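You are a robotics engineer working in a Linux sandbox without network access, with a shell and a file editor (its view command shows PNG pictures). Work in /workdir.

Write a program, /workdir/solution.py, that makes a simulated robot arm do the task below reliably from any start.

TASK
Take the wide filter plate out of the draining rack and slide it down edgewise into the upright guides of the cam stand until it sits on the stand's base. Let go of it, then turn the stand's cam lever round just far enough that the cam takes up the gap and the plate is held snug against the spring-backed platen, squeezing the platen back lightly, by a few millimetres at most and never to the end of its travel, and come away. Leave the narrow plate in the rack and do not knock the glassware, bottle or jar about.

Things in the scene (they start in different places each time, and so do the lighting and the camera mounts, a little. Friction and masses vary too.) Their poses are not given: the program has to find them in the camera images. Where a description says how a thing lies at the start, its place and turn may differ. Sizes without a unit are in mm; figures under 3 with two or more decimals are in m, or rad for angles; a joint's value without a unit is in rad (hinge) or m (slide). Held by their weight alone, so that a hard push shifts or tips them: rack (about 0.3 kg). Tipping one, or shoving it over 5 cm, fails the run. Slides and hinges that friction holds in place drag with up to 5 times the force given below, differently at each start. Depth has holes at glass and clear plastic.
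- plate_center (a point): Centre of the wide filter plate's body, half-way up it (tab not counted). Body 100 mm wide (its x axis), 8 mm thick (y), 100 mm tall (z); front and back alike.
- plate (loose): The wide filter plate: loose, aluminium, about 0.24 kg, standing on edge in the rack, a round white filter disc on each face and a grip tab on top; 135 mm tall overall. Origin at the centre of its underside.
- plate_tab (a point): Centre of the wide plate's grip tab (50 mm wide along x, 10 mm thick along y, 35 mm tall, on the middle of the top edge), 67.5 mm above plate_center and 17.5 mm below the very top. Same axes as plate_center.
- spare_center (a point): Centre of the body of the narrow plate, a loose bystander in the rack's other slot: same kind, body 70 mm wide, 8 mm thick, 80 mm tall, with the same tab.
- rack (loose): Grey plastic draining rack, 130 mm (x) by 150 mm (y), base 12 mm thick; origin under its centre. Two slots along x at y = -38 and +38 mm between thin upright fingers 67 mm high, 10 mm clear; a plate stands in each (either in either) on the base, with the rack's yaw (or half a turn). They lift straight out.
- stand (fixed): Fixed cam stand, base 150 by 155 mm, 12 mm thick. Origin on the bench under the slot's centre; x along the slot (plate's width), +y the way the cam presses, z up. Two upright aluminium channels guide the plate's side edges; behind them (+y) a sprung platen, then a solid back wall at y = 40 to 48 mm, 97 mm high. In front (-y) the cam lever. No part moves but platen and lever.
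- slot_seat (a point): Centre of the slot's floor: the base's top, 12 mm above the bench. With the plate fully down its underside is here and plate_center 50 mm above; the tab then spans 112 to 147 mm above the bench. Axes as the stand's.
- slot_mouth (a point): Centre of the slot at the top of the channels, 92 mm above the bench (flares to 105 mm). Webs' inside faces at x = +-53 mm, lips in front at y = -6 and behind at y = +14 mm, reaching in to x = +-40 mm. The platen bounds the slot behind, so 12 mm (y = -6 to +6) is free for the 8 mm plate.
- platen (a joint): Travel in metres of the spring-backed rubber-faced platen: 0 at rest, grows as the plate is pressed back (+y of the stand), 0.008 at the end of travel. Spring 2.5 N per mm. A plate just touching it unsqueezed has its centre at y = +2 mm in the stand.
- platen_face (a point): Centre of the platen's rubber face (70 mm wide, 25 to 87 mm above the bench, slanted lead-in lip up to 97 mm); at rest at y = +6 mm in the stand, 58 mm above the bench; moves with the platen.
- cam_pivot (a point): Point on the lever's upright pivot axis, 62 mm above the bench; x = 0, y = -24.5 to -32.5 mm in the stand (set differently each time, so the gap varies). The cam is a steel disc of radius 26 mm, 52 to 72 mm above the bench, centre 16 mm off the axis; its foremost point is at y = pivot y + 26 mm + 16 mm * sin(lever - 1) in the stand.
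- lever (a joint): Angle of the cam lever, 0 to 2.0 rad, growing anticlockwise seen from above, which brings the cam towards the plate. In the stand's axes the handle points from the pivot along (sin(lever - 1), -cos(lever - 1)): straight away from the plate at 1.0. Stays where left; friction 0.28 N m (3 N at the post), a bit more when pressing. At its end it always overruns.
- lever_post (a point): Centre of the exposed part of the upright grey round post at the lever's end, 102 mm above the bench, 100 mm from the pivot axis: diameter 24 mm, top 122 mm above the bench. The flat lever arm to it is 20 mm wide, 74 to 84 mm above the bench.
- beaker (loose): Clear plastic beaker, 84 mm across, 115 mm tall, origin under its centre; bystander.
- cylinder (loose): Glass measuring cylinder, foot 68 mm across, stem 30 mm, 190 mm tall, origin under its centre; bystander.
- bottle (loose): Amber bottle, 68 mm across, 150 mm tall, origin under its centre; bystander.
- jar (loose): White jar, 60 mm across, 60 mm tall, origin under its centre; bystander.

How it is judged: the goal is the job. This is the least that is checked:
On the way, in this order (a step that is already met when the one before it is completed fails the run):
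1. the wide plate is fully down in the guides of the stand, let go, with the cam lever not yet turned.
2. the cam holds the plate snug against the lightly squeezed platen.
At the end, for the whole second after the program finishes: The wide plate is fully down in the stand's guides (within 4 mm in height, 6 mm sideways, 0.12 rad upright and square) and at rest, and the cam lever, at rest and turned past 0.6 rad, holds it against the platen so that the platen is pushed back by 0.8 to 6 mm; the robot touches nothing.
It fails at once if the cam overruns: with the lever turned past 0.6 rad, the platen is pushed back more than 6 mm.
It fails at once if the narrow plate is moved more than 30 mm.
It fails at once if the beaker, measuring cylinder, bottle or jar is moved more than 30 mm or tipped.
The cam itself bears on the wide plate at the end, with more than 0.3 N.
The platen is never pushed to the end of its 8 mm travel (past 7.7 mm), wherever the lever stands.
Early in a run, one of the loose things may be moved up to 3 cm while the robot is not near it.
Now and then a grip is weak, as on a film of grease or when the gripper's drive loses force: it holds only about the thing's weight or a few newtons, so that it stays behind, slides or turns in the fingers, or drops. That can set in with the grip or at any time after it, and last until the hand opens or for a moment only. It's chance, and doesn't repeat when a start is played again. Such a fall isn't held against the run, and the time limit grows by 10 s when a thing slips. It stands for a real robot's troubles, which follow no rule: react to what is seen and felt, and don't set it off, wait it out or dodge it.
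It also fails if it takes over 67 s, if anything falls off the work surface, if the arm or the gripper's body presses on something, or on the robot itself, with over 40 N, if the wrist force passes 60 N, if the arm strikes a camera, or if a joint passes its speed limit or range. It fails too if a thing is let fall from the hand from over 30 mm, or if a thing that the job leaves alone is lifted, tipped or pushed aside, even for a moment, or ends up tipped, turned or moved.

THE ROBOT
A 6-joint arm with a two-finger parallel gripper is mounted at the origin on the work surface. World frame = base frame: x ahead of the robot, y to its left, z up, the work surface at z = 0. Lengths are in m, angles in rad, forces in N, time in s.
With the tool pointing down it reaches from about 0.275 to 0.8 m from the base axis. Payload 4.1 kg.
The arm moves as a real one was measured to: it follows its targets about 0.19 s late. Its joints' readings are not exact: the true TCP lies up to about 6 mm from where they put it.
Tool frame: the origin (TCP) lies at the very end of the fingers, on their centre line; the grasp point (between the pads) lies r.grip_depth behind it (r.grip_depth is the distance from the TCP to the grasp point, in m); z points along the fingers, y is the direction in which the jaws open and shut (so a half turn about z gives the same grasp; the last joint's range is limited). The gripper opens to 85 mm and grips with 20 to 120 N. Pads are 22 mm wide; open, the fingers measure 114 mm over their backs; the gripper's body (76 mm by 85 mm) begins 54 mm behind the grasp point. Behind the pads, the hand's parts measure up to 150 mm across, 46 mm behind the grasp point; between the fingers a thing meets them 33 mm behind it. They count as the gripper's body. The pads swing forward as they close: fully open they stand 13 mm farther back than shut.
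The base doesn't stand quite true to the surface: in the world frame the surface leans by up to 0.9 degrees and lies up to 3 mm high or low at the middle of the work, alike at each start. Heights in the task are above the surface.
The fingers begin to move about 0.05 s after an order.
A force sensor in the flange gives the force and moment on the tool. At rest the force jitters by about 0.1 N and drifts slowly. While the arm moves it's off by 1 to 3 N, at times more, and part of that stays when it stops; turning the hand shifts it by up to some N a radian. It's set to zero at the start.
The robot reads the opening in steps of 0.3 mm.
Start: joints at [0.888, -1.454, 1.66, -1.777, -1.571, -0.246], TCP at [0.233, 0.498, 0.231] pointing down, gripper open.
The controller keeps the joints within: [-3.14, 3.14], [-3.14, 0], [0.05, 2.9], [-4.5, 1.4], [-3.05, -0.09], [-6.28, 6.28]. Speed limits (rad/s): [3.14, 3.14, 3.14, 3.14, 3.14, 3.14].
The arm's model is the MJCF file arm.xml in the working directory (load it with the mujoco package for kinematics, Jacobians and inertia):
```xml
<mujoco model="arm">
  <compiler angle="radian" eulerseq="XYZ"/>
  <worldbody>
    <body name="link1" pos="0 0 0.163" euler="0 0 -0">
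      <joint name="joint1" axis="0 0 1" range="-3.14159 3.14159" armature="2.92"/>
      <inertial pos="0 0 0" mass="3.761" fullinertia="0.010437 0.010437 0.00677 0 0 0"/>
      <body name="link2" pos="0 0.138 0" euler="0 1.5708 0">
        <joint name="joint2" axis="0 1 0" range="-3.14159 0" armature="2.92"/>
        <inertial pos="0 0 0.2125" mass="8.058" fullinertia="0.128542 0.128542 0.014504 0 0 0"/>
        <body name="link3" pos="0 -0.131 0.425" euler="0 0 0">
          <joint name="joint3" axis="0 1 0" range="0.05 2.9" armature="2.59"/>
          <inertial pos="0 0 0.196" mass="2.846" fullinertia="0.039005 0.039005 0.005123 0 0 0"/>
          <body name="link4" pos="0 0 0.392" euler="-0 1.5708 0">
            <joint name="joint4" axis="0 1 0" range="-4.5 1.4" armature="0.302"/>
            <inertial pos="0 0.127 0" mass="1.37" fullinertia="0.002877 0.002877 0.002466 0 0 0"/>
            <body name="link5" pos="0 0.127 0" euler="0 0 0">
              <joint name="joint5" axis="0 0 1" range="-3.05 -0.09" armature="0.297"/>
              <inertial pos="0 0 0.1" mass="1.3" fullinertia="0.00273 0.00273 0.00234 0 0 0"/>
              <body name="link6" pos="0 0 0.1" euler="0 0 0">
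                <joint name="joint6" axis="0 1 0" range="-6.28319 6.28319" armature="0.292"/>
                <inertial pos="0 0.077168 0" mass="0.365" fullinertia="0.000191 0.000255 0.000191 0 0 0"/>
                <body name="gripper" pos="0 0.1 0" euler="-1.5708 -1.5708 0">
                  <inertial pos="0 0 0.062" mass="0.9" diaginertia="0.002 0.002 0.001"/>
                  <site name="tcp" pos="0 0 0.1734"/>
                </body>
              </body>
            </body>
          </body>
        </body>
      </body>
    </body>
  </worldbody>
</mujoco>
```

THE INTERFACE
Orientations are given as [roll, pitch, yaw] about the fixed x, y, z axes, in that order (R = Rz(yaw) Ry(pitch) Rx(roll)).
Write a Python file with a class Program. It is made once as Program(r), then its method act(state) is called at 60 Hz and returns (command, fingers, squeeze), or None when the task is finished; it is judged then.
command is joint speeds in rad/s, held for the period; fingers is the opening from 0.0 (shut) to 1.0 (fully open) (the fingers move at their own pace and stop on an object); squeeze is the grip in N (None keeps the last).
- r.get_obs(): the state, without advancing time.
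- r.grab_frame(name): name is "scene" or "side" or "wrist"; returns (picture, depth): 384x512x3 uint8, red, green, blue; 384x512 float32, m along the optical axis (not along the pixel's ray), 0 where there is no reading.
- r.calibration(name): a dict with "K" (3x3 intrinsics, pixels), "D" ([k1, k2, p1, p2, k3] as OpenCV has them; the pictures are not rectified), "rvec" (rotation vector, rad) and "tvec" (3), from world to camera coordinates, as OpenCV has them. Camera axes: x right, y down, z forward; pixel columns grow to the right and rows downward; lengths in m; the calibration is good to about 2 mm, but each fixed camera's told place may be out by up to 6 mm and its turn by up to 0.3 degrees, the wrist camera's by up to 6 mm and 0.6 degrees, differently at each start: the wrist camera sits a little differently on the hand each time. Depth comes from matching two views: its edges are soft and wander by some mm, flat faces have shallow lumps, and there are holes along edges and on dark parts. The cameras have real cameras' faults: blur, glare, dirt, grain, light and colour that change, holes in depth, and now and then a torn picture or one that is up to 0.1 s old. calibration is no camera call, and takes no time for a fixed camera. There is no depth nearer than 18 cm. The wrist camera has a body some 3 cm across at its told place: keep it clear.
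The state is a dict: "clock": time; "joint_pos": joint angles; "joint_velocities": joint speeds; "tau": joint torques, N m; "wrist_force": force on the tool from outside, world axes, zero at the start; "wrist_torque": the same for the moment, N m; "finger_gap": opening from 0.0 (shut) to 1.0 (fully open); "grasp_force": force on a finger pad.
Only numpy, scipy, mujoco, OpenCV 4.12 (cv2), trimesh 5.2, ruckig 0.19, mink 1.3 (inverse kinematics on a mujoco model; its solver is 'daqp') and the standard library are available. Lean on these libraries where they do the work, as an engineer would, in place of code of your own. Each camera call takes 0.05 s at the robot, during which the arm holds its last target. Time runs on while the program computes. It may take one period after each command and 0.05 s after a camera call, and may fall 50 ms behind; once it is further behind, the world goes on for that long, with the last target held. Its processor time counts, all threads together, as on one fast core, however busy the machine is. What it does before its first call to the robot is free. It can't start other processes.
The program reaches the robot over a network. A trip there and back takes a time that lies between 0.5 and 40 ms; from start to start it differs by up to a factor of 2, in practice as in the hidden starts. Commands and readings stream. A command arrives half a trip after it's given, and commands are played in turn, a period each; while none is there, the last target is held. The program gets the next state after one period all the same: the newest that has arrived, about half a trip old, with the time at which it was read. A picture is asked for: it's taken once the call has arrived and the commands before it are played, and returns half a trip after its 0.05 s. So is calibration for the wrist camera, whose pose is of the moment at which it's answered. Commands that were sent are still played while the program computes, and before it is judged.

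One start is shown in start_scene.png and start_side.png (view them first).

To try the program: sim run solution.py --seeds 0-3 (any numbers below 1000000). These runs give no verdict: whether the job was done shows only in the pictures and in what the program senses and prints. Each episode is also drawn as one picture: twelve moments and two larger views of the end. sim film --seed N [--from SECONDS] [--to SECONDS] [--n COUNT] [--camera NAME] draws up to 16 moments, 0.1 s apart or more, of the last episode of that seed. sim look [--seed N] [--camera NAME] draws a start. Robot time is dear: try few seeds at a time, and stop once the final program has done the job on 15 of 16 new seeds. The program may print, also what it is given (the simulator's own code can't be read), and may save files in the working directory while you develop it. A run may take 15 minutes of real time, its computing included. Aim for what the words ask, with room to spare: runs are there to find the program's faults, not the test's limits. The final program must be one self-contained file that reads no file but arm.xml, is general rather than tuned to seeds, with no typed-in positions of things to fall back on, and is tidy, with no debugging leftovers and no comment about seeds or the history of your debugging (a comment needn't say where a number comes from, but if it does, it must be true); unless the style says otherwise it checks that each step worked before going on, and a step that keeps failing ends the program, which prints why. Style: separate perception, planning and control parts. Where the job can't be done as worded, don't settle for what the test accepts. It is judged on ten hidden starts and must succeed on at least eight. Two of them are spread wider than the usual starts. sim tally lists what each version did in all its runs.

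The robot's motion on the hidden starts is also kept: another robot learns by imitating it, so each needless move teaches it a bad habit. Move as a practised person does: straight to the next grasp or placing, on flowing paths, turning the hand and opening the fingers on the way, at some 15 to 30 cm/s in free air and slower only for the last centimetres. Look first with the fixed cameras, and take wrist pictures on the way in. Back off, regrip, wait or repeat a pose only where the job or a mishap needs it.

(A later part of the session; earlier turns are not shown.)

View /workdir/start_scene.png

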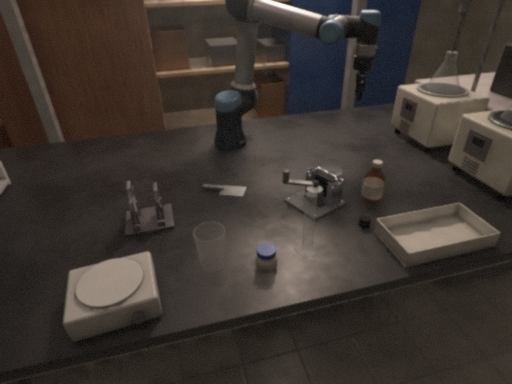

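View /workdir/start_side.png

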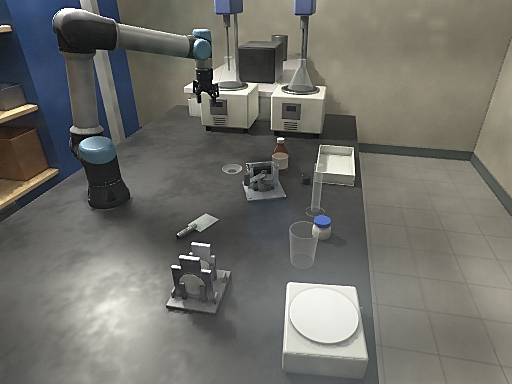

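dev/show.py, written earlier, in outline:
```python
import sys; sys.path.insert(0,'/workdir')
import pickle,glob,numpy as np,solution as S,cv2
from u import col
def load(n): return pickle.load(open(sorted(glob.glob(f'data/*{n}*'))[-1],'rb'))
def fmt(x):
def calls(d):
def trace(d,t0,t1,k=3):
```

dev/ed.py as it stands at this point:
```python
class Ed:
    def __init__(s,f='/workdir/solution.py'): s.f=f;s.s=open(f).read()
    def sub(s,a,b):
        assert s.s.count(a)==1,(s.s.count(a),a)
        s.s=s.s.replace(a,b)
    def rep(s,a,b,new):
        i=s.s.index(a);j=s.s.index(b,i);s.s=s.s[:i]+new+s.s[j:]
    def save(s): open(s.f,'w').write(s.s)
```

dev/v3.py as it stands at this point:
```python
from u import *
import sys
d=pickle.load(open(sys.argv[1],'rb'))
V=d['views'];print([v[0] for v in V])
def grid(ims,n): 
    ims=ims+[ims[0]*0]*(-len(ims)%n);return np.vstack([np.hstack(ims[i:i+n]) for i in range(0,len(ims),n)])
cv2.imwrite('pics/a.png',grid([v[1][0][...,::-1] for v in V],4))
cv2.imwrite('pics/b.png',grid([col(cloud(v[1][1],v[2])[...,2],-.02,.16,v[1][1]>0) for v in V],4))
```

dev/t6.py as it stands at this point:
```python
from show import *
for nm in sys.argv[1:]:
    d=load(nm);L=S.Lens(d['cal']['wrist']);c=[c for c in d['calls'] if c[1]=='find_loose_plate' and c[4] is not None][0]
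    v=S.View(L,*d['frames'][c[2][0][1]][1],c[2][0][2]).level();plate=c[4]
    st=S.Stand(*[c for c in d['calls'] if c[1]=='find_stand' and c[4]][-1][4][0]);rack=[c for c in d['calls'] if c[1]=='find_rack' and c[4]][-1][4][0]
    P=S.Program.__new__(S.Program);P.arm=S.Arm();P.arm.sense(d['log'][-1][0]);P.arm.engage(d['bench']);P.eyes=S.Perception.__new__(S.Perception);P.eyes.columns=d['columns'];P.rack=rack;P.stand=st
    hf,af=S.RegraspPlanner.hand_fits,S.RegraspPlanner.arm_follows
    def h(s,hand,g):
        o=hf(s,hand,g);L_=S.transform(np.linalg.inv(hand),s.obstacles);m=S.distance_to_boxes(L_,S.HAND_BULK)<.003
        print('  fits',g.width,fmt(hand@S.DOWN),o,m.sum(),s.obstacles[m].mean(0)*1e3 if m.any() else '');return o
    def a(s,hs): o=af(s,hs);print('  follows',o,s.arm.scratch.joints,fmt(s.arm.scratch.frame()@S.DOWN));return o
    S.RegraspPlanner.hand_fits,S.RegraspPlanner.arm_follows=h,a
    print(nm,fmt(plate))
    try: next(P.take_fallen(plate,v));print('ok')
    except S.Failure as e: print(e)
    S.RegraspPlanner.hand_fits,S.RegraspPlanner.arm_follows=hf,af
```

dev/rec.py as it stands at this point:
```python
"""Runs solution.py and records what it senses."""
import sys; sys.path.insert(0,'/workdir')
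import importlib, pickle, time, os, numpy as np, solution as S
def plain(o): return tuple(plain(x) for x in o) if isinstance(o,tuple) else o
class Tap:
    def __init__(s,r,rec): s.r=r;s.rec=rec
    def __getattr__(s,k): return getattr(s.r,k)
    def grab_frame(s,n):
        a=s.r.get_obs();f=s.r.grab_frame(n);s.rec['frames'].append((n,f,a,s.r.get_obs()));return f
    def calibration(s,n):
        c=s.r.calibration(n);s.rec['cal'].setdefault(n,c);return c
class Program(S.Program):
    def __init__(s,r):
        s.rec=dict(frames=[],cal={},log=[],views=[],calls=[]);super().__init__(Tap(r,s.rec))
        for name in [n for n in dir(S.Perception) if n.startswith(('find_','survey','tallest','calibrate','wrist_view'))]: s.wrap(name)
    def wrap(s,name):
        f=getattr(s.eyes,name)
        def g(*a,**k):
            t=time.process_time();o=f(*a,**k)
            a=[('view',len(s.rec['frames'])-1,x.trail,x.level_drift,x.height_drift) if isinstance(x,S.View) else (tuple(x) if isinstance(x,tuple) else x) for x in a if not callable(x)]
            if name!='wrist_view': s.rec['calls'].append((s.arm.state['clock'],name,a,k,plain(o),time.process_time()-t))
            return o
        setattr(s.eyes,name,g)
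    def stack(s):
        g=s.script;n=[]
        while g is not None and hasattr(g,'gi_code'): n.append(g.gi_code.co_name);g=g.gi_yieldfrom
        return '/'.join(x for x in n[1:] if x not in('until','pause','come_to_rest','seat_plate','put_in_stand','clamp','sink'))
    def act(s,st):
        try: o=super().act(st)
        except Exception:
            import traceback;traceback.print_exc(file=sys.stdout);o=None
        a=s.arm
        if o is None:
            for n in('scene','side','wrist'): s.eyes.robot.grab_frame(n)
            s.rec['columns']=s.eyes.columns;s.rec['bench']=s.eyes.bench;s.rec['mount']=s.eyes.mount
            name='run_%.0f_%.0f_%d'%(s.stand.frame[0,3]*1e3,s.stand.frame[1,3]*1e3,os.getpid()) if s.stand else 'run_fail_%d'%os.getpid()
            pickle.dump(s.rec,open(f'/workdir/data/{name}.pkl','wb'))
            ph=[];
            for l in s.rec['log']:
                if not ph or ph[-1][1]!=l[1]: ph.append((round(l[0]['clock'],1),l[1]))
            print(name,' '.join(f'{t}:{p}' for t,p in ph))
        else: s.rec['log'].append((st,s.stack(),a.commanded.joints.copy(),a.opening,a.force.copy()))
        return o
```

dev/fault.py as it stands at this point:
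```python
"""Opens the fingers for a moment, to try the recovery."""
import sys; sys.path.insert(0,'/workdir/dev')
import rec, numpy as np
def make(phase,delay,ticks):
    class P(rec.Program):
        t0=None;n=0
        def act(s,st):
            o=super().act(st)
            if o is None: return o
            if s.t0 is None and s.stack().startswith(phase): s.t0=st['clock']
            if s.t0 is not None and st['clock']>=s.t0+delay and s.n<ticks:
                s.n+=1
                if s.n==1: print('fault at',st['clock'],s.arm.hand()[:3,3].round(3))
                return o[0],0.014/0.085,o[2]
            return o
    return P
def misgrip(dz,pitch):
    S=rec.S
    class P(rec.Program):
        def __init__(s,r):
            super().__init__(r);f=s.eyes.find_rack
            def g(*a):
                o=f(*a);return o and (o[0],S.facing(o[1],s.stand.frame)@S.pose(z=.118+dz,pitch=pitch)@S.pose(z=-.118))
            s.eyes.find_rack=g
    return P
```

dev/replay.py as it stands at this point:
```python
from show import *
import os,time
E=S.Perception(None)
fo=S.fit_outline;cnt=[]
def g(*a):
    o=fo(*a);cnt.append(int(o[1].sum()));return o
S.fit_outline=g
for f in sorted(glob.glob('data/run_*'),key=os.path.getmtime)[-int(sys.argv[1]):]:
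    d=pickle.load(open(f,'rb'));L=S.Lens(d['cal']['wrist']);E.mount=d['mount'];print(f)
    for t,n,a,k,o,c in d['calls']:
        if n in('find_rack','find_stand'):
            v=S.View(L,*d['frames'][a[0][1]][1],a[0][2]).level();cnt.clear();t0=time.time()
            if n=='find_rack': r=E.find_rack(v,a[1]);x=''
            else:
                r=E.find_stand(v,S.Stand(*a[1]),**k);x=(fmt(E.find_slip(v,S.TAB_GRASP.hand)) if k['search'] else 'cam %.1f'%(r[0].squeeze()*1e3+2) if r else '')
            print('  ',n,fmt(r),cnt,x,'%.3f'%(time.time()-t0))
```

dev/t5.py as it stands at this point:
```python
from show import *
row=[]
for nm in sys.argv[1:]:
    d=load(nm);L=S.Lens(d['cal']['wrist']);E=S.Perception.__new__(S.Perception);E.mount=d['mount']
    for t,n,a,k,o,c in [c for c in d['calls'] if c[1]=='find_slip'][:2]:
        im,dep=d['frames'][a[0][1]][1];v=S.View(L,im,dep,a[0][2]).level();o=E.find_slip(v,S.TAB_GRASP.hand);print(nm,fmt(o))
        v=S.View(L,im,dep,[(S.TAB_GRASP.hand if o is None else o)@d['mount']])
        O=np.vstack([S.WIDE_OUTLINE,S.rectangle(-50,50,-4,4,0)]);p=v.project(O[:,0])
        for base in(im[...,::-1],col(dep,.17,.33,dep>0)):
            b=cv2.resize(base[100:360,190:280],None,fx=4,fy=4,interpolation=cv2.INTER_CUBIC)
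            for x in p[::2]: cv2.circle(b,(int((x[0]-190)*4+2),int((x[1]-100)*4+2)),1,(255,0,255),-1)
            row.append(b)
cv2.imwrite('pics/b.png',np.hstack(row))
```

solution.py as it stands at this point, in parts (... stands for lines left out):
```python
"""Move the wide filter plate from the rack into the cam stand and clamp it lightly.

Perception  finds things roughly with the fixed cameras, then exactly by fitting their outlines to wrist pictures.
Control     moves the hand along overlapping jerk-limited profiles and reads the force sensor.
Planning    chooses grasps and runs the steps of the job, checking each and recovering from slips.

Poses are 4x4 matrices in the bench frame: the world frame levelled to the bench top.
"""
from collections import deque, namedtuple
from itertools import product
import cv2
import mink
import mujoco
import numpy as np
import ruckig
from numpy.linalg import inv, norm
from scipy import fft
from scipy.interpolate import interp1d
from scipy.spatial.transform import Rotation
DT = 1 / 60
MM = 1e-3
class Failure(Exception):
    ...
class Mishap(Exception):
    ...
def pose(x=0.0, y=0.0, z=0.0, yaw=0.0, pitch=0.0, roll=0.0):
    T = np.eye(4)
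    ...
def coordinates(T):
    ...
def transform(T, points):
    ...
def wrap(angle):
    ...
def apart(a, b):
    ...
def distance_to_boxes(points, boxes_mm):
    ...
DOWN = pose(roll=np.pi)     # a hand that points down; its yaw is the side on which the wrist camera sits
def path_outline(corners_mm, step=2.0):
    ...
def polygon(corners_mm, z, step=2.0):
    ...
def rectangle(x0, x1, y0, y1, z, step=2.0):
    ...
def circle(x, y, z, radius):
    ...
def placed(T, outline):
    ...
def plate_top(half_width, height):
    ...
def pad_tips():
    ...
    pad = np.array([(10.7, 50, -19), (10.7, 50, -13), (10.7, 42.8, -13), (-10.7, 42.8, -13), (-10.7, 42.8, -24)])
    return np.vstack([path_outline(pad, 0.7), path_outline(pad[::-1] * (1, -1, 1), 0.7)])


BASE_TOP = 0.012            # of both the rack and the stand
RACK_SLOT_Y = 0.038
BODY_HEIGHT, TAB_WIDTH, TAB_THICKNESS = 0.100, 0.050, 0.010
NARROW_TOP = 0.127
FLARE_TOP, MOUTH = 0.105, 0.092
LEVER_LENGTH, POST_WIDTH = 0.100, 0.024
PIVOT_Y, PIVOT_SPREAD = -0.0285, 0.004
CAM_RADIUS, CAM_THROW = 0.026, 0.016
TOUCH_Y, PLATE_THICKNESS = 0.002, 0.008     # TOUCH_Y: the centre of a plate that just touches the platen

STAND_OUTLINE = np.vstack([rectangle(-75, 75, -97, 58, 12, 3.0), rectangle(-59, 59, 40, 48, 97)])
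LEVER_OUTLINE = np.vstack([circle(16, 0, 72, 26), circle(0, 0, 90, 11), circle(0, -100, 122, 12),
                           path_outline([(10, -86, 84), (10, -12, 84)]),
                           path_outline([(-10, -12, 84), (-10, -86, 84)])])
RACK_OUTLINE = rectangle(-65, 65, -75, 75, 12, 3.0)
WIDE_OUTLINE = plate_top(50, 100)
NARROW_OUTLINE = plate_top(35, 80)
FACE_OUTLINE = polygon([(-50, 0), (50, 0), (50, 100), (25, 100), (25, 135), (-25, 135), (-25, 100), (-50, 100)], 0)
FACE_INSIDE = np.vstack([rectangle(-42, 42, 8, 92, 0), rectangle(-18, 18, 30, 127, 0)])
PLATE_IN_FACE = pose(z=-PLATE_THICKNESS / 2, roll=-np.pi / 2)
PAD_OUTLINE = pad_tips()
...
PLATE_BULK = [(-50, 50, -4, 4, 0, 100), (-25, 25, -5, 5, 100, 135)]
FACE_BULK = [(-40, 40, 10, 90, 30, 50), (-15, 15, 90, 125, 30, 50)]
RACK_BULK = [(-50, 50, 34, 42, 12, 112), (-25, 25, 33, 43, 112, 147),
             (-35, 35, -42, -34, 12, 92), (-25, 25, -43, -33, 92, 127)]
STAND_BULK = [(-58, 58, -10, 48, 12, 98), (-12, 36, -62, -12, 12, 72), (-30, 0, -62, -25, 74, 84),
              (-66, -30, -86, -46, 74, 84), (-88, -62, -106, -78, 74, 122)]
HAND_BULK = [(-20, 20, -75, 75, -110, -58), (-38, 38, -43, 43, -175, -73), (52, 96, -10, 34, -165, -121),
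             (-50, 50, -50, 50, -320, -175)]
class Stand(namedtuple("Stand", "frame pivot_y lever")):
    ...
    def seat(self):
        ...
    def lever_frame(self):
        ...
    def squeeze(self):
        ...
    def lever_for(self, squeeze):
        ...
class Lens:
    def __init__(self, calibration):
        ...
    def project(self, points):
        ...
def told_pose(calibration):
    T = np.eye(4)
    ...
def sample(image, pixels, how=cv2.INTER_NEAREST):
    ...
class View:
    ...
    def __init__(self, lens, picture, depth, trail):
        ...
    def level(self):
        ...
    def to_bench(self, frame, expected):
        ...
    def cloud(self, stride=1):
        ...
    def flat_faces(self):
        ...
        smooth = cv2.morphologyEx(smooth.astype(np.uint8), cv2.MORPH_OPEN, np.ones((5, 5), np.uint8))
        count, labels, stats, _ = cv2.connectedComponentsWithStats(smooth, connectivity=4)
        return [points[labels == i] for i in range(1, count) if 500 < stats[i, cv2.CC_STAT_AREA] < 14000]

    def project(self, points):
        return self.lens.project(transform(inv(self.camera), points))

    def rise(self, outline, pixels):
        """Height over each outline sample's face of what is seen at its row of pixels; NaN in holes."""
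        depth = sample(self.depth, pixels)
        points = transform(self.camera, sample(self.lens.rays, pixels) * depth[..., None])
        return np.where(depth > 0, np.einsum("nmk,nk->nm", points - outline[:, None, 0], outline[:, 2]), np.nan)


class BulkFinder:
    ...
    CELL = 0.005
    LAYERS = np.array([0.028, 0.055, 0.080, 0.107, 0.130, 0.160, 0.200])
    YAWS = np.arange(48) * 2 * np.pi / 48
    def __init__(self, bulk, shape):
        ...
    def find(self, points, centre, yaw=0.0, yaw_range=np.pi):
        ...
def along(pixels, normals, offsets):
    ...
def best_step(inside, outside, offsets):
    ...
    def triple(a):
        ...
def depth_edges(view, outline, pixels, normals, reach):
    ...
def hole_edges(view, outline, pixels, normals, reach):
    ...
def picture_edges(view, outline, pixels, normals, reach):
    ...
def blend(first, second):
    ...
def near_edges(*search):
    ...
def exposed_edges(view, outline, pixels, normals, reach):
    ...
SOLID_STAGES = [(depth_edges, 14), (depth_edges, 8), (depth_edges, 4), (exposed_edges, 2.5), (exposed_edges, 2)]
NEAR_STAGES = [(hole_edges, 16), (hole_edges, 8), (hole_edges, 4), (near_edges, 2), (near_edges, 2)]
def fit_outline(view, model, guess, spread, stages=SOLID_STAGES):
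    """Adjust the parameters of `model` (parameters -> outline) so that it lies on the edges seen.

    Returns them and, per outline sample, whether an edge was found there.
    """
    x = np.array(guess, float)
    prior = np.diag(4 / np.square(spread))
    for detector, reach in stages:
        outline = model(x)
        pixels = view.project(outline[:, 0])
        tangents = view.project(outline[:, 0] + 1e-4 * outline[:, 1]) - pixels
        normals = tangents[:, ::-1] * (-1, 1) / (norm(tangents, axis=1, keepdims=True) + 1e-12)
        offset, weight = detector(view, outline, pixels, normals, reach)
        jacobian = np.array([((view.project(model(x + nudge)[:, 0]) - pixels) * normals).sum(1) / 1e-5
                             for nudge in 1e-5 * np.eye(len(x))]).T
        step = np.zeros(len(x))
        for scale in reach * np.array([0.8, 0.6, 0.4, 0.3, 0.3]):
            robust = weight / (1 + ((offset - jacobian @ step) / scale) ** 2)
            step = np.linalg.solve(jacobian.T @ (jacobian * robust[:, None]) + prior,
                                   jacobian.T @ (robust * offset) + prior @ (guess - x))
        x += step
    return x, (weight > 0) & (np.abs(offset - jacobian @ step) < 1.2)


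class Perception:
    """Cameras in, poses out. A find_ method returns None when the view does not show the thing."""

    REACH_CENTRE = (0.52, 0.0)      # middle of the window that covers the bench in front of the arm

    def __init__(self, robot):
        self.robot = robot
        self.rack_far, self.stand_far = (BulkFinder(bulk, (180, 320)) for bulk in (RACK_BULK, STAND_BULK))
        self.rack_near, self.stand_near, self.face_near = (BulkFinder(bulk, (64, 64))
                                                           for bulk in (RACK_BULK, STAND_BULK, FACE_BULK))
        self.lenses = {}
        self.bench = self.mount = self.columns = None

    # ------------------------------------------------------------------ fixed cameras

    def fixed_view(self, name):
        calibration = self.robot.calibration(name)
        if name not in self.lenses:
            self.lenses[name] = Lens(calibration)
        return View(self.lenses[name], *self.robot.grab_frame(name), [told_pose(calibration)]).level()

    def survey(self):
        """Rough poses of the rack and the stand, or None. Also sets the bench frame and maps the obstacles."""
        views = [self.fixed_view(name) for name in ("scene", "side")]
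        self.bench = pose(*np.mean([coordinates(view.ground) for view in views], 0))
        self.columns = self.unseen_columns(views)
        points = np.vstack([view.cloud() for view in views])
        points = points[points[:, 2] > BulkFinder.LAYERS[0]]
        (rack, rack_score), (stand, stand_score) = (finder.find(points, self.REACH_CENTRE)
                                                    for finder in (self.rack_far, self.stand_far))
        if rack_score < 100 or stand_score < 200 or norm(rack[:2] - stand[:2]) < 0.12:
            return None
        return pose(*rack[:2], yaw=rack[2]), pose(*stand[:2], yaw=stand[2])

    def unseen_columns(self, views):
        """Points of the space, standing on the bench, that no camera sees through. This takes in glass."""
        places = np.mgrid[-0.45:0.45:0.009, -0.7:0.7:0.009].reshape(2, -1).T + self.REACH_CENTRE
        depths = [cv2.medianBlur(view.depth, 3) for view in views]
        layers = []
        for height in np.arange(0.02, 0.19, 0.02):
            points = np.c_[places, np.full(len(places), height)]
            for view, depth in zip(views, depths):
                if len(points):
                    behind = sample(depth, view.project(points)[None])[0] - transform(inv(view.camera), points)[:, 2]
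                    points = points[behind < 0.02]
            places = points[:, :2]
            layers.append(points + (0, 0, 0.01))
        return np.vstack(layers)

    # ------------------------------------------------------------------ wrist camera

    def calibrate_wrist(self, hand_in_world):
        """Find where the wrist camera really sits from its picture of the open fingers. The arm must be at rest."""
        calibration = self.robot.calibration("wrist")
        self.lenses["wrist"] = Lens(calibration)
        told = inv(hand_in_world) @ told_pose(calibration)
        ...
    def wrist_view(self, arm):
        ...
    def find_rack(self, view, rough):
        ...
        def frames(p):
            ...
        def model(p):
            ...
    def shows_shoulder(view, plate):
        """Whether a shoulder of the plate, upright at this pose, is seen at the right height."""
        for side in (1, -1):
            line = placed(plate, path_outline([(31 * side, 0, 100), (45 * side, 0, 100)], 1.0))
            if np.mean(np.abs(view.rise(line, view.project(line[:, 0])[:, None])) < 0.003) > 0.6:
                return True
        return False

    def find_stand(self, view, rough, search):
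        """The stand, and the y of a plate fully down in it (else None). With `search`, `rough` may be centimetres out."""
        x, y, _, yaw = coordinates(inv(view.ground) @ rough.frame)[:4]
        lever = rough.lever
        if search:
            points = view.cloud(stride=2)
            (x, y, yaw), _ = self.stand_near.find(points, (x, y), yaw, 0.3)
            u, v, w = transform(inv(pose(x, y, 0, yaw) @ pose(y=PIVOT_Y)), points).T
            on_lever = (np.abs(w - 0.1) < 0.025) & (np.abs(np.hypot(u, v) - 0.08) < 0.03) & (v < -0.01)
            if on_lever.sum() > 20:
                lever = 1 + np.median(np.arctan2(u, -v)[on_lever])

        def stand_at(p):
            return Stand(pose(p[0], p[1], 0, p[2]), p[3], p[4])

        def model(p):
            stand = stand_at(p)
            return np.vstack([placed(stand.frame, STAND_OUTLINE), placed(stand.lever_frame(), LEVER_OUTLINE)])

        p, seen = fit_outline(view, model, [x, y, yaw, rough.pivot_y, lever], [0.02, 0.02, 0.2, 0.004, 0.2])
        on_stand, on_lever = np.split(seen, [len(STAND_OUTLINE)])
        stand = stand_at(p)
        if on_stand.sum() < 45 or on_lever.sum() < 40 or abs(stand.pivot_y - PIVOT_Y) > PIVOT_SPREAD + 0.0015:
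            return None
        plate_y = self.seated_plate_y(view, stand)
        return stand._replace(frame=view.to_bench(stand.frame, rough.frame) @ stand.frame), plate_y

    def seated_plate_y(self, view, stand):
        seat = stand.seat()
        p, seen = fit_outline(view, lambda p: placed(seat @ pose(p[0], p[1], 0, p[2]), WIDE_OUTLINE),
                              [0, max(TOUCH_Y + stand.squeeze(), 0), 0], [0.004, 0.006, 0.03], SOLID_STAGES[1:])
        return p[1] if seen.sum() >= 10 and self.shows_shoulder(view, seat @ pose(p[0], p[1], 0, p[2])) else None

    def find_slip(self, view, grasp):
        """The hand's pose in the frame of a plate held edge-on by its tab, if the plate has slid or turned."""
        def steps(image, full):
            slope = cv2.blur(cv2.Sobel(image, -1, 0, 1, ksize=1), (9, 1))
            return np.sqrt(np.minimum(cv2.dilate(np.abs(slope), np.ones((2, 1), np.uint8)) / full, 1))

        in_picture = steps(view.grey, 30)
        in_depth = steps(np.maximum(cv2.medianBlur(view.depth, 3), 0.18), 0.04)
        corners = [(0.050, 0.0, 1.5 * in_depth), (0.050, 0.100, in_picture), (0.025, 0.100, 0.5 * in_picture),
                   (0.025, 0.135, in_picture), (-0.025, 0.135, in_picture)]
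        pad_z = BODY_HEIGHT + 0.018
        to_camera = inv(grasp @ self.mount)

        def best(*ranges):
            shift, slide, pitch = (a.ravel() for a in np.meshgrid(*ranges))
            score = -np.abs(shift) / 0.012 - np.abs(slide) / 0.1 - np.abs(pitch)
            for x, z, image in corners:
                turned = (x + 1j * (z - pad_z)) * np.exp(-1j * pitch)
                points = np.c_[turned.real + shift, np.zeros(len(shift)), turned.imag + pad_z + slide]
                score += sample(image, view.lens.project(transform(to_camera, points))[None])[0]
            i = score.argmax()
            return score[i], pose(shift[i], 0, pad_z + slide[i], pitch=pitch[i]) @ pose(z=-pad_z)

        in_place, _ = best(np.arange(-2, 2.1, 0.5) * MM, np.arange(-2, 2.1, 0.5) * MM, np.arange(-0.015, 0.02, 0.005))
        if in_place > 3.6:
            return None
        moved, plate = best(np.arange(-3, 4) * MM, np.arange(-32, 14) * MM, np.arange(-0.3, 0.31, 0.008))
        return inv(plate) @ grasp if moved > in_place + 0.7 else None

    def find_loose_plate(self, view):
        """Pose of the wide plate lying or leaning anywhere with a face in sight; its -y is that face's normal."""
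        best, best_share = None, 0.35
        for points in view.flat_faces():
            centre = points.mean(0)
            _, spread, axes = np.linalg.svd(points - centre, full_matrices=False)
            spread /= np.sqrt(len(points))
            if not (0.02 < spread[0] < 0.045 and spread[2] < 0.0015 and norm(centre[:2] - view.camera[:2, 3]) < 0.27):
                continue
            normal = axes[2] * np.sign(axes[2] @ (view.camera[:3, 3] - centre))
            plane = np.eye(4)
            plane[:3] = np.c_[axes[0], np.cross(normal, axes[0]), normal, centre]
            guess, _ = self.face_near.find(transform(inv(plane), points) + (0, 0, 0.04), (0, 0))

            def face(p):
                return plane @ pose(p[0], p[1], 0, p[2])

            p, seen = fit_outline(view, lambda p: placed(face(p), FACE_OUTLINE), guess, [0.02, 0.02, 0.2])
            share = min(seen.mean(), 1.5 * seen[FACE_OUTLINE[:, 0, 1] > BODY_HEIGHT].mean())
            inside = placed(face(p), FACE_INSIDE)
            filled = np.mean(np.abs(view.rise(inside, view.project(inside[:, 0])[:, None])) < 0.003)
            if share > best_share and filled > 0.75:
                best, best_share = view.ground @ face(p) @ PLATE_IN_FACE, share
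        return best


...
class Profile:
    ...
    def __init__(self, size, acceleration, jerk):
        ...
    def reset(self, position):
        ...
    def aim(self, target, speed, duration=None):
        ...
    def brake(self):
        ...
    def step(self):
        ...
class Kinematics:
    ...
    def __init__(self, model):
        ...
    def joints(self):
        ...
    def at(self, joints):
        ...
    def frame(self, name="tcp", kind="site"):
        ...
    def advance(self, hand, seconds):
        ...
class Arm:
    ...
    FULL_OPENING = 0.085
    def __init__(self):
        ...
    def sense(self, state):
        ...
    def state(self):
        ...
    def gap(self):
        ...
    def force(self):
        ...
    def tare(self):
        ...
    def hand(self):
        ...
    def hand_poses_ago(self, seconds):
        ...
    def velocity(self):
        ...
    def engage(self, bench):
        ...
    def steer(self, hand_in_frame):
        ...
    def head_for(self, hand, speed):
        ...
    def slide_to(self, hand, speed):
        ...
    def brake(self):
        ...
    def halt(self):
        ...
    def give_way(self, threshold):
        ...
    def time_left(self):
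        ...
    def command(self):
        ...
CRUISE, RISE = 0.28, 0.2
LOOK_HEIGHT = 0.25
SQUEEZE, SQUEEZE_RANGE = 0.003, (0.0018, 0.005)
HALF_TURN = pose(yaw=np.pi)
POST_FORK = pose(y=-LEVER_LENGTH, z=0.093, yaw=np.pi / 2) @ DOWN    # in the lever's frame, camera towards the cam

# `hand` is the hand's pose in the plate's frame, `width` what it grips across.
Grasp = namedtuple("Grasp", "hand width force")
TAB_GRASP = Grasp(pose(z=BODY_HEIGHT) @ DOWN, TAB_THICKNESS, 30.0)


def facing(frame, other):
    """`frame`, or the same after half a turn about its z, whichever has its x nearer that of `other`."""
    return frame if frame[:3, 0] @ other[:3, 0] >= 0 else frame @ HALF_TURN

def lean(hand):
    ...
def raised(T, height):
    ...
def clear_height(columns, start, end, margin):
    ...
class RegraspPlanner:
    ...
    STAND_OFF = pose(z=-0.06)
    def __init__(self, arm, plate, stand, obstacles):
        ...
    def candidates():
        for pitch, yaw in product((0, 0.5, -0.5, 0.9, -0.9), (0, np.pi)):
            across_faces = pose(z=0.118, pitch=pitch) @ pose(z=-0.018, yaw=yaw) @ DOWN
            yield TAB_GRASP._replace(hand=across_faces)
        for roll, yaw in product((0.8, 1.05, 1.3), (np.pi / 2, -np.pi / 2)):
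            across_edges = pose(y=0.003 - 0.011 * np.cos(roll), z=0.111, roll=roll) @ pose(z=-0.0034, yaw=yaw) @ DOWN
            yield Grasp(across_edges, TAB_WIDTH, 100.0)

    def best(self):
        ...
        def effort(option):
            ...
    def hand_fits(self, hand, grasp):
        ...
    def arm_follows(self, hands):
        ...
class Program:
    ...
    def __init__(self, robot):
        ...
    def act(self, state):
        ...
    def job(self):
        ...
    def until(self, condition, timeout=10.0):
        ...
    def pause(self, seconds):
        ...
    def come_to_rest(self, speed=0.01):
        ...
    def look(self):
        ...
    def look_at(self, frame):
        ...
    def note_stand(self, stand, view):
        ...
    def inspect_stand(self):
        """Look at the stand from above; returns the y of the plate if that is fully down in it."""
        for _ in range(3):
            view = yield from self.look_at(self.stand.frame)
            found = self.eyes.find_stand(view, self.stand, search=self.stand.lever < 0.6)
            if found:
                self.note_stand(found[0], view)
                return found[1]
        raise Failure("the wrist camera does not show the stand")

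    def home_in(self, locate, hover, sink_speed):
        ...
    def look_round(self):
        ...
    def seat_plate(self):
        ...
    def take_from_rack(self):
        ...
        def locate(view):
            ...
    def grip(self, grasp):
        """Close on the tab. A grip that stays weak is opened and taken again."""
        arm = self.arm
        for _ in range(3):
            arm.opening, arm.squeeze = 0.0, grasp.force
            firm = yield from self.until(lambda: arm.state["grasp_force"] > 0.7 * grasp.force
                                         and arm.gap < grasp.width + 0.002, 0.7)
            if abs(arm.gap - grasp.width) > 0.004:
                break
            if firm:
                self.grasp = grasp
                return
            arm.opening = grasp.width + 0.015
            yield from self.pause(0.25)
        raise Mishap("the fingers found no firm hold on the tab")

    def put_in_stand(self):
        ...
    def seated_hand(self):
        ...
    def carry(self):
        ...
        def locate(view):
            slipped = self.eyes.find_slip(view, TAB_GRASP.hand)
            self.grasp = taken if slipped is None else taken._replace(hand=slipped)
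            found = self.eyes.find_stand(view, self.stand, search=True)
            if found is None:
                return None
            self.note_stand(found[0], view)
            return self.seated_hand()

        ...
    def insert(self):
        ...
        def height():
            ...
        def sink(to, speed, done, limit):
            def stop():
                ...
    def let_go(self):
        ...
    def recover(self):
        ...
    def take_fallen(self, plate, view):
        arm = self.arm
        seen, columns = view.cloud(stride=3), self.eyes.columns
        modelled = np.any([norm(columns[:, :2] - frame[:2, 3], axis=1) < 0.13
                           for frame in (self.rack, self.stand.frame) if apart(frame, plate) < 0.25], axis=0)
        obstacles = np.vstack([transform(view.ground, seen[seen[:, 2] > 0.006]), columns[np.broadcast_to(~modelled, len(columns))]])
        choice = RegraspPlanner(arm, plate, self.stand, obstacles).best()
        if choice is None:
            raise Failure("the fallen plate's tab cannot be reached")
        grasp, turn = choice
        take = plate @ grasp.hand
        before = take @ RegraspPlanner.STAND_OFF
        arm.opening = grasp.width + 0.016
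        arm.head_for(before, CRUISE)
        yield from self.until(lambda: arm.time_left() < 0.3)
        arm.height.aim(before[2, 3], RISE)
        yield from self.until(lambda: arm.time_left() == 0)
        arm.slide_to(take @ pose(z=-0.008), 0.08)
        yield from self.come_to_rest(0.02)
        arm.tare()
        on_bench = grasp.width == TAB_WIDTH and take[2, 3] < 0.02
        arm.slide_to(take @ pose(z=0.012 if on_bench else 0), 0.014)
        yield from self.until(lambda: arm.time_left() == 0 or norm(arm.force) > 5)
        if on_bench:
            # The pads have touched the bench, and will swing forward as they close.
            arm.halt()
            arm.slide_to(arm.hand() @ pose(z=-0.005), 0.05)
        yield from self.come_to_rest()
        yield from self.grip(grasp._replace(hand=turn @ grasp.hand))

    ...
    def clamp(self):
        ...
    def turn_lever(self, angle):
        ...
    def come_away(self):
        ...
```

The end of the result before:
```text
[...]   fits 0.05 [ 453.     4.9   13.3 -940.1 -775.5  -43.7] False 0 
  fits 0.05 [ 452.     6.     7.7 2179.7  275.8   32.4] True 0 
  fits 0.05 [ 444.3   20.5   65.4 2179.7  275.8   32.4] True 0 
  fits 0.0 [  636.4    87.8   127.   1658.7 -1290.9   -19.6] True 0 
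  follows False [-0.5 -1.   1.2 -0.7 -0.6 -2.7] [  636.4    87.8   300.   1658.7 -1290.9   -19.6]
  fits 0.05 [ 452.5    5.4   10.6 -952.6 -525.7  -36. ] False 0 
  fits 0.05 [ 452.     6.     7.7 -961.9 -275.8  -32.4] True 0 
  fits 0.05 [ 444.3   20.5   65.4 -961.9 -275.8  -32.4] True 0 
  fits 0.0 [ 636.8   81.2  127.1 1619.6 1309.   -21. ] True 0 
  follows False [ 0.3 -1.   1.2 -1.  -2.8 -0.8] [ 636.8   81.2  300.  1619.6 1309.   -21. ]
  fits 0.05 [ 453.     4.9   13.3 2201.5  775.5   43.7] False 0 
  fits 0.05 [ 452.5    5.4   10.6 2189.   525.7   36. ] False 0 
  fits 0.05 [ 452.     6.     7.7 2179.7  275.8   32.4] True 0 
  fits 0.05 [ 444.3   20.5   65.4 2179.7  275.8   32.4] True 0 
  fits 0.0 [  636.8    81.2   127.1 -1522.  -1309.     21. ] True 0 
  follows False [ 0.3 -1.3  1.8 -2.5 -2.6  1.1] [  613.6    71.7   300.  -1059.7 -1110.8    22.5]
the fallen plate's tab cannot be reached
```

```bash
cd /workdir; cat > dev/t7.py <<'E'
from show import *
rows=[]
for nm in ('29809','29811','27224'):
    d=load(nm);row=[]
    for cam in('scene','side'):
        L=S.Lens(d['cal'][cam]);fr=[f[1] for f in d['frames'] if f[0]==cam];a,b=[S.View(L,*f,[S.told_pose(d['cal'][cam])]).level() for f in(fr[0],fr[-1])]
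        ok=(a.depth>0)&(b.depth>0);dd=np.where(ok,a.depth-b.depth,0).astype(np.float32)
        row.append(cv2.resize(col(cv2.medianBlur(dd,5),-.02,.02,ok)[100:330,60:460],None,fx=2,fy=2,interpolation=0))
    rows.append(np.hstack(row))
cv2.imwrite('pics/a.png',np.vstack(rows))
E
python dev/t7.py; sed -i 's/m=S.distance_to_boxes(L_,S.HAND_BULK)/m=S.distance_to_boxes(L_,S.HAND_BULK+[(-11,11,25,47,-58,-5),(-11,11,-47,-25,-58,-5)])/' dev/t6.py; python dev/t6.py 29811 | head -4
```

View /workdir/pics/a.png

```text
29811 [  514.3   -84.8    11.6   600.1    31.2 -1576. ]
  fits 0.05 [ 453.     4.9   13.3 -940.1 -775.5  -43.7] False 9 [409.   13.   43.3]
  fits 0.05 [ 452.5    5.4   10.6 -952.6 -525.7  -36. ] False 6 [410.5  12.5  46.7]
  fits 0.05 [ 453.     4.9   13.3 2201.5  775.5   43.7] False 9 [409.   13.   43.3]
```

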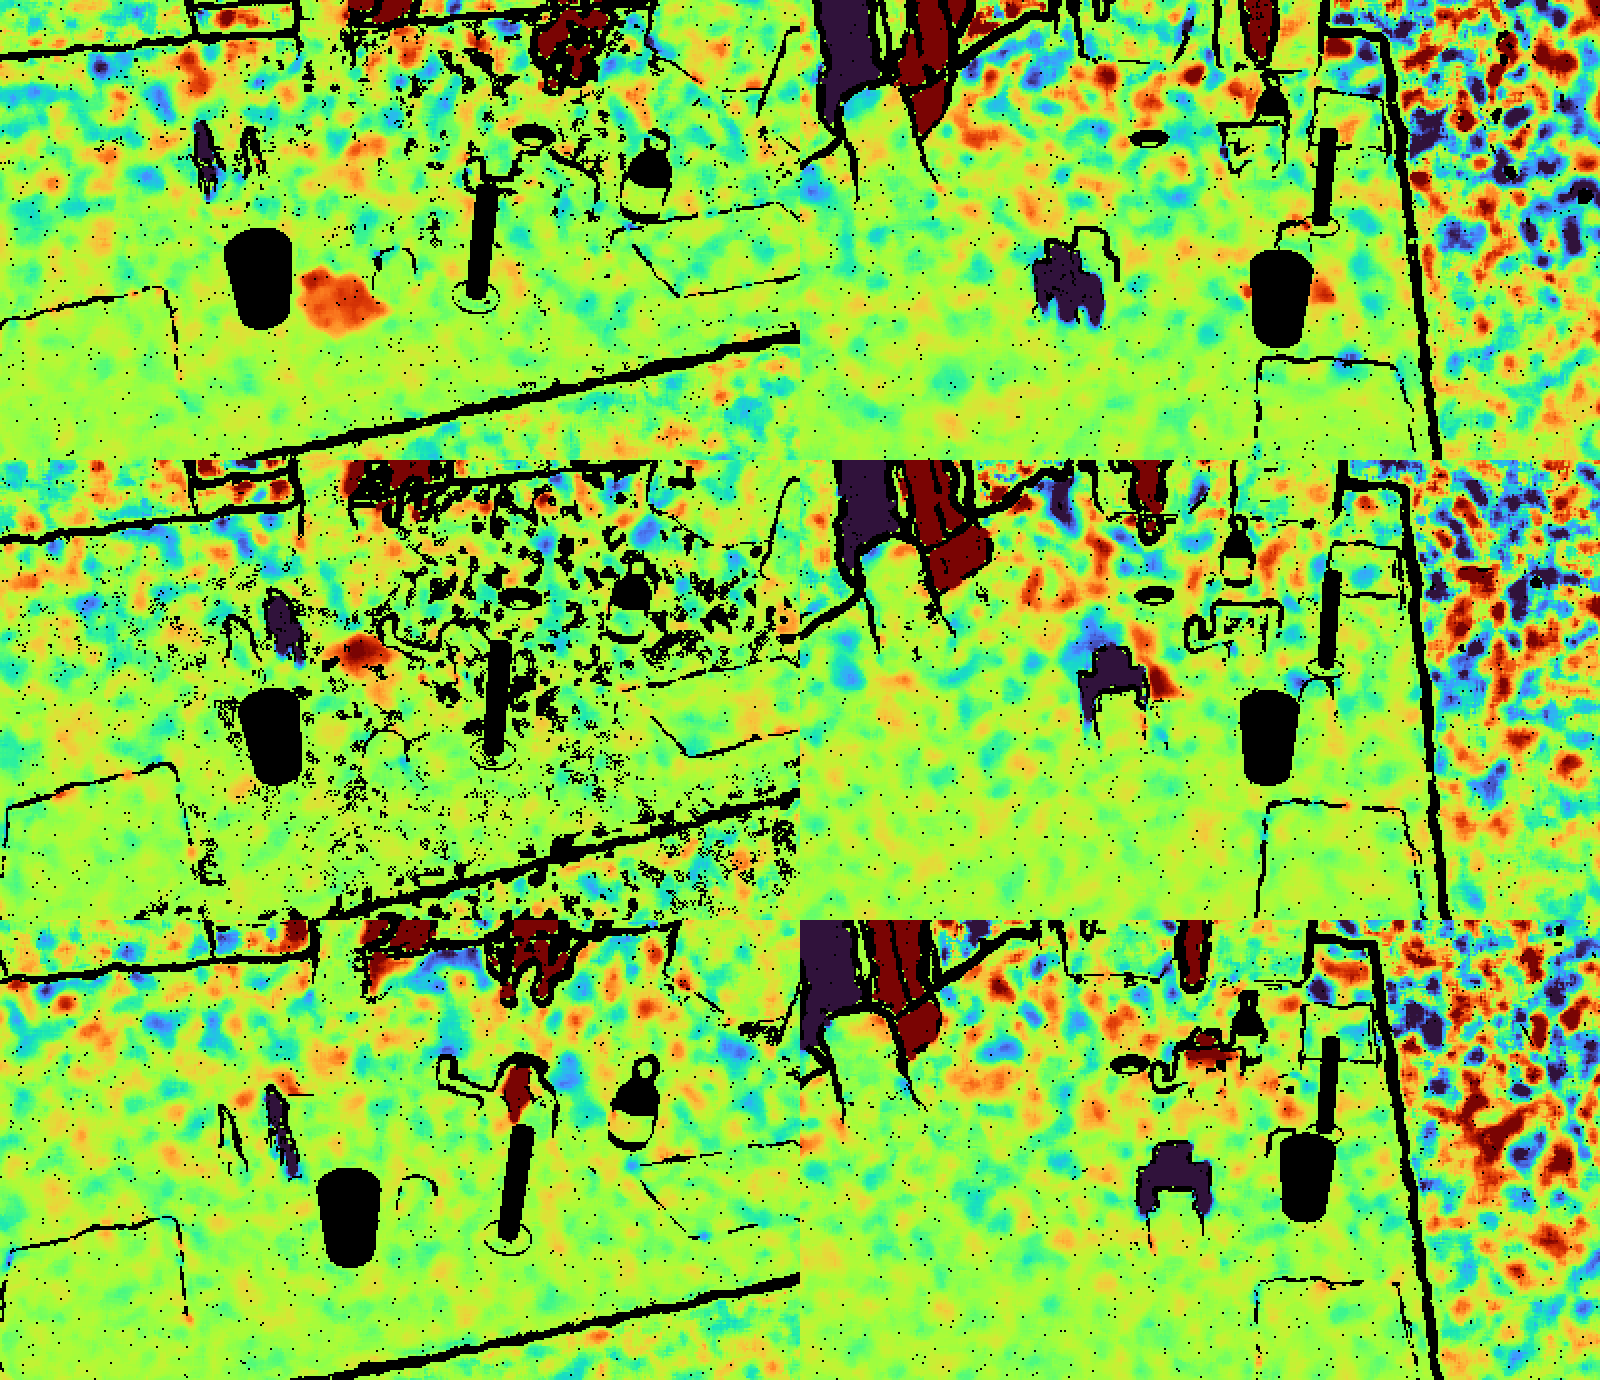

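```bash
cd /workdir; python - <<'E'
import sys;sys.path.insert(0,'dev')
from ed import Ed
e=Ed()
e.rep("    def find_slip(self","    def find_loose_plate",'''    def find_slip(self, view):
        """The hand's pose in the frame of a plate that has slid or turned in the tab grasp; None if it has not.

        The plate is seen edge-on and too near for depth, so its poses are tried against the edges in the picture.
        """
        def steps(image, dx, dy, half):
            slope = np.abs(cv2.blur(cv2.Sobel(image, -1, dx, dy, ksize=1), (1 + 6 * dy, 1 + 10 * dx)))
            slope = cv2.GaussianBlur(slope, (0, 0), 0.7)
            return slope / (slope + half)

        across, lengthwise = steps(view.grey, 0, 1, 12), steps(view.grey, 1, 0, 12)
        in_depth = steps(np.maximum(cv2.medianBlur(view.depth, 3), 0.18), 0, 1, 0.025)
        marks = [(50, 0, 0, 3, in_depth), (50, 0, 100, 1.5, across), (25, 0, 100, 0.4, across),
                 (25, 0, 135, 1, across), (-25, 0, 135, 1, across)]
        marks += [(x, y, 135, 0.35, lengthwise) for x, y in product((20, 10, -2, -16), (-5, 5))]
        marks += [(x, y, 100, 0.2, lengthwise) for x, y in product((44, 34), (-4, 4))]
        to_camera = inv(TAB_GRASP.hand @ self.mount)
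        shift, slide, pitch = (a.ravel() for a in np.meshgrid(
            np.arange(-3, 3.1, 1.0) * MM, np.arange(-30, 13, 1.5) * MM, np.arange(-0.24, 0.25, 0.012)))
        score = -np.abs(shift) / 0.015 - np.abs(slide) / 0.08 - np.abs(pitch)
        for x, y, z, weight, image in marks:
            turned = (x * MM + 1j * (z * MM - PAD_CENTRE)) * np.exp(-1j * pitch)
            points = np.c_[turned.real + shift, np.full(len(shift), y * MM), turned.imag + PAD_CENTRE + slide]
            score += weight * sample(image, view.lens.project(transform(to_camera, points))[None], cv2.INTER_LINEAR)[0]
        in_place = (np.abs(slide) < 0.004) & (np.abs(shift - PAD_CENTRE * pitch) < 0.0025)
        i = score.argmax()
        if score[i] < score[in_place].max() + 0.3:
            return None
        return inv(pose(shift[i], 0, PAD_CENTRE + slide[i], pitch=pitch[i]) @ pose(z=-PAD_CENTRE)) @ TAB_GRASP.hand

''')
e.sub("self.eyes.find_slip(view, TAB_GRASP.hand)","self.eyes.find_slip(view)")
e.sub("NARROW_TOP = 0.127\n","NARROW_TOP = 0.127\nPAD_CENTRE = 0.118          # height in the plate at which the pads bear on its tab\n")
e.sub("pose(z=0.118, pitch=pitch) @ pose(z=-0.018, yaw=yaw) @ DOWN","pose(z=PAD_CENTRE, pitch=pitch) @ pose(z=BODY_HEIGHT - PAD_CENTRE, yaw=yaw) @ DOWN")
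e.sub("TAB_THICKNESS, 30.0)","TAB_THICKNESS, 22.0)")
e.sub('''    def rise(self, outline''','''    def not_seen_through(self, points):
        """Those of the points that may be occupied: the depth shows nothing well behind them."""
        if len(points) == 0:
            return points
        rows = np.array_split(self.project(points), len(points) // 30000 + 1)
        depth = cv2.medianBlur(self.depth, 3)
        seen = np.concatenate([sample(depth, row[None])[0] for row in rows])
        return points[seen < transform(inv(self.camera), points)[:, 2] + 0.02]

    def rise(self, outline''')
e.rep("        depths = [cv2.medianBlur(view.depth, 3) for view in views]","            places = points[:, :2]","""        layers = []
        for height in np.arange(0.02, 0.19, 0.02):
            points = np.c_[places, np.full(len(places), height)]
            for view in views:
                points = view.not_seen_through(points)
""")
e.sub("""        self.bench = pose(*np.mean""","""        self.first_views = views
        self.bench = pose(*np.mean""")
e.sub("self.bench = self.mount = self.columns = None","self.bench = self.mount = self.columns = self.first_views = None")
e.sub("""        views = [self.fixed_view(name) for name in ("scene", "side")]
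        self.first_views = views
""","""        views = self.first_views = self.fixed_views()
""")
e.rep("    def fixed_view(self","    def survey",'''    def fixed_views(self):
        views = []
        for name in ("scene", "side"):
            calibration = self.robot.calibration(name)
            if name not in self.lenses:
                self.lenses[name] = Lens(calibration)
            views.append(View(self.lenses[name], *self.robot.grab_frame(name), [told_pose(calibration)]).level())
        return views

''')
e.sub('''    # ------------------------------------------------------------------ wrist camera
''','''    def find_change(self, near):
        """The (x, y) round `near` at which something the size of the plate has turned up since the survey, or None."""
        edges = [centre + np.arange(-0.45, 0.455, 0.01) for centre in near]
        volume = 0
        for then, now in zip(self.first_views, self.fixed_views()):
            valid = (then.depth > 0) & (now.depth > 0)
            points = transform(now.camera, now.lens.rays[valid] * now.depth[valid, None])
            nearer = np.clip(then.depth - now.depth, 0, 0.015) - np.clip(now.depth - then.depth, 0, 0.008)
            counts = (np.abs(points[:, 2] - 0.06) < 0.08) & (np.abs(norm(points[:, :2], axis=1) - 0.57) < 0.33)
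            weights = (nearer * (now.depth / now.lens.K[0, 0]) ** 2)[valid] * counts
            volume = volume + np.histogram2d(*points[:, :2].T, edges, weights=weights)[0]
        volume = cv2.boxFilter(volume, -1, (12, 12), normalize=False)
        i, j = np.unravel_index(volume.argmax(), volume.shape)
        return np.array([edges[0][i], edges[1][j]]) if volume[i, j] > 5e-5 else None

    # ------------------------------------------------------------------ wrist camera
''')
e.rep("        seen, columns = view.cloud","        choice =","""        seen = view.cloud(stride=3)
        obstacles = transform(view.ground, np.vstack([seen[seen[:, 2] > 0.006], view.not_seen_through(self.eyes.columns)]))
""")
e.sub("if abs(arm.gap - grasp.width) > 0.004:","if not grasp.width / 2 < arm.gap < grasp.width + 0.004:")
e.save()
e=Ed('dev/rec.py')
e.sub("            return o\n        setattr","            if name=='find_stand': s.dump('data/part_%d.pkl'%os.getpid())\n            return o\n        setattr")
e.sub("    def stack(s):","    PART=False\n    def dump(s,f):\n        if s.PART: s.rec['bench']=s.eyes.bench;s.rec['mount']=s.eyes.mount;pickle.dump(s.rec,open('/workdir/'+f,'wb'))\n    def stack(s):")
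e.save()
e=Ed('dev/fault.py');e.s=e.s.replace("    class P(rec.Program):\n","    class P(rec.Program):\n        PART=True\n");e.save()
E
sed -i 's/E.find_slip(v,S.TAB_GRASP.hand)/E.find_slip(v)/' dev/t5.py dev/replay.py
cat > dev/t8.py <<'E'
from show import *
import os,time,re
src=open('solution.py').read().replace("        if score[i] < score[in_place]","        print('(%.0f %.0f %.0f) %.1f/%.1f'%(shift[i]*1e3,slide[i]*1e3,pitch[i]*1e3,score[i],score[in_place].max()),end='  ')\n        if score[i] < score[in_place]").replace("        return np.array([edges[0][i]","        print(edges[0][i],edges[1][j],volume[i,j]*1e5)\n        return np.array([edges[0][i]")
G={};exec(src,G);E=G['Perception'].__new__(G['Perception'])
for f in sorted(glob.glob('data/run_*')+glob.glob('data/part_*'),key=os.path.getmtime)[-int(sys.argv[1]):]:
    d=pickle.load(open(f,'rb'));L=G['Lens'](d['cal']['wrist']);E.mount=d['mount'];print(f[5:],end=' ');t=0
    for _,n,a,k,o,c in d['calls']:
        if n=='find_stand' and k['search'] and d['frames'][a[0][1]][2]['finger_gap']<.15:
            v=G['View'](L,*d['frames'][a[0][1]][1],a[0][2]);t=time.time();E.find_slip(v);t=time.time()-t
    print('%.3f'%t)
    if len(sys.argv)>2 and 'run' in f:
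        vs=lambda i:[G['View'](G['Lens'](d['cal'][c]),*[x[1] for x in d['frames'] if x[0]==c][i],[S.told_pose(d['cal'][c])]).level() for c in('scene','side')]
        E.first_views=vs(0);E.fixed_views=lambda:vs(-1);E.find_change(np.array([.55,-.05]))
E
python dev/t8.py 30 1
```

```text
run_671_44_11565.pkl (-1 0 0) 6.2/6.2  (-1 0 -12) 7.0/7.0  (-1 0 0) 6.9/6.9  (-1 0 0) 6.9/6.9  0.022
0.6600000000000006 4.3021142204224816e-16 10.691633182893913
run_512_11_11569.pkl (0 -5 -12) 7.3/7.2  (1 -3 -12) 7.0/7.0  (1 -3 -12) 7.1/7.1  0.020
0.5100000000000005 -0.019999999999999588 9.624977035030797
run_475_187_11570.pkl (0 -3 0) 7.2/7.2  (0 -3 -12) 7.1/7.1  0.022
0.48000000000000037 0.14000000000000057 11.345120052805548
run_655_90_11567.pkl (0 0 -12) 7.2/7.2  (0 0 -12) 7.5/7.5  (0 0 -12) 7.2/7.2  0.022
0.6800000000000006 0.050000000000000475 12.001796554269422
run_497_264_13946.pkl (-1 -6 -12) 7.8/7.7  (-1 -6 -12) 7.8/7.7  (-1 -6 -12) 7.6/7.5  0.024
0.48000000000000037 0.22000000000000064 9.356095338887094
run_678_19_13835.pkl (-2 -5 -12) 7.4/7.4  (-1 0 0) 7.8/7.8  0.021
0.6900000000000006 -0.029999999999999596 12.391341312144135
run_710_29_14058.pkl (1 2 0) 7.0/7.0  (2 3 0) 7.3/7.3  0.025
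0.7200000000000006 -0.009999999999999579 10.63381795267981
run_690_134_14061.pkl (1 -2 0) 7.5/7.5  (0 -5 -12) 7.7/7.6  (0 -5 -12) 7.7/7.6  0.023
0.7000000000000006 0.10000000000000052 12.651655433533815
run_539_132_21830.pkl (-1 0 -12) 6.9/6.9  (-1 0 -12) 6.8/6.8  0.020
0.5400000000000005 0.10000000000000052 12.169940393761882
run_585_193_21829.pkl (0 0 -12) 7.1/7.1  (-1 -3 -12) 7.4/7.4  0.022
0.6000000000000005 0.1600000000000006 12.815040058807998
run_587_131_24359.pkl (-1 -2 -12) 7.4/7.4  (-1 -2 -12) 7.7/7.7  0.021
0.6000000000000005 0.0800000000000005 13.058860267264443
run_562_175_25960.pkl (0 -2 -12) 7.4/7.4  0.024
0.5700000000000005 0.13000000000000056 11.704252218081832
run_588_188_27224.pkl (-1 -2 -12) 7.8/7.8  (-1 -2 -12) 7.9/7.9  0.025
0.5800000000000005 0.1700000000000006 15.40755429116165
run_627_270_28428.pkl (0 0 0) 7.4/7.4  (0 0 0) 7.6/7.6  0.025
0.6200000000000006 0.22000000000000064 10.68806578772593
run_637_83_29811.pkl 0.000
0.4900000000000004 -0.029999999999999596 10.096040371213535
run_660_234_29809.pkl 0.000
0.7600000000000007 -0.12999999999999967 11.254483164384657
run_584_273_29808.pkl 0.000
0.5900000000000005 0.24000000000000066 10.354539728056302
run_672_45_2453.pkl (0 -8 -132) 6.6/4.6  (0 -9 -144) 7.3/5.6  (1 -8 -132) 6.9/4.4  (0 -9 -156) 6.7/4.9  (0 -8 -228) 6.9/5.5  (0 -8 -168) 6.6/5.1  (1 -8 -144) 6.0/5.2  (0 -9 -156) 6.9/5.1  (1 -8 -156) 6.9/5.0  0.024
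0.6900000000000006 0.020000000000000448 7.445179450352004
```

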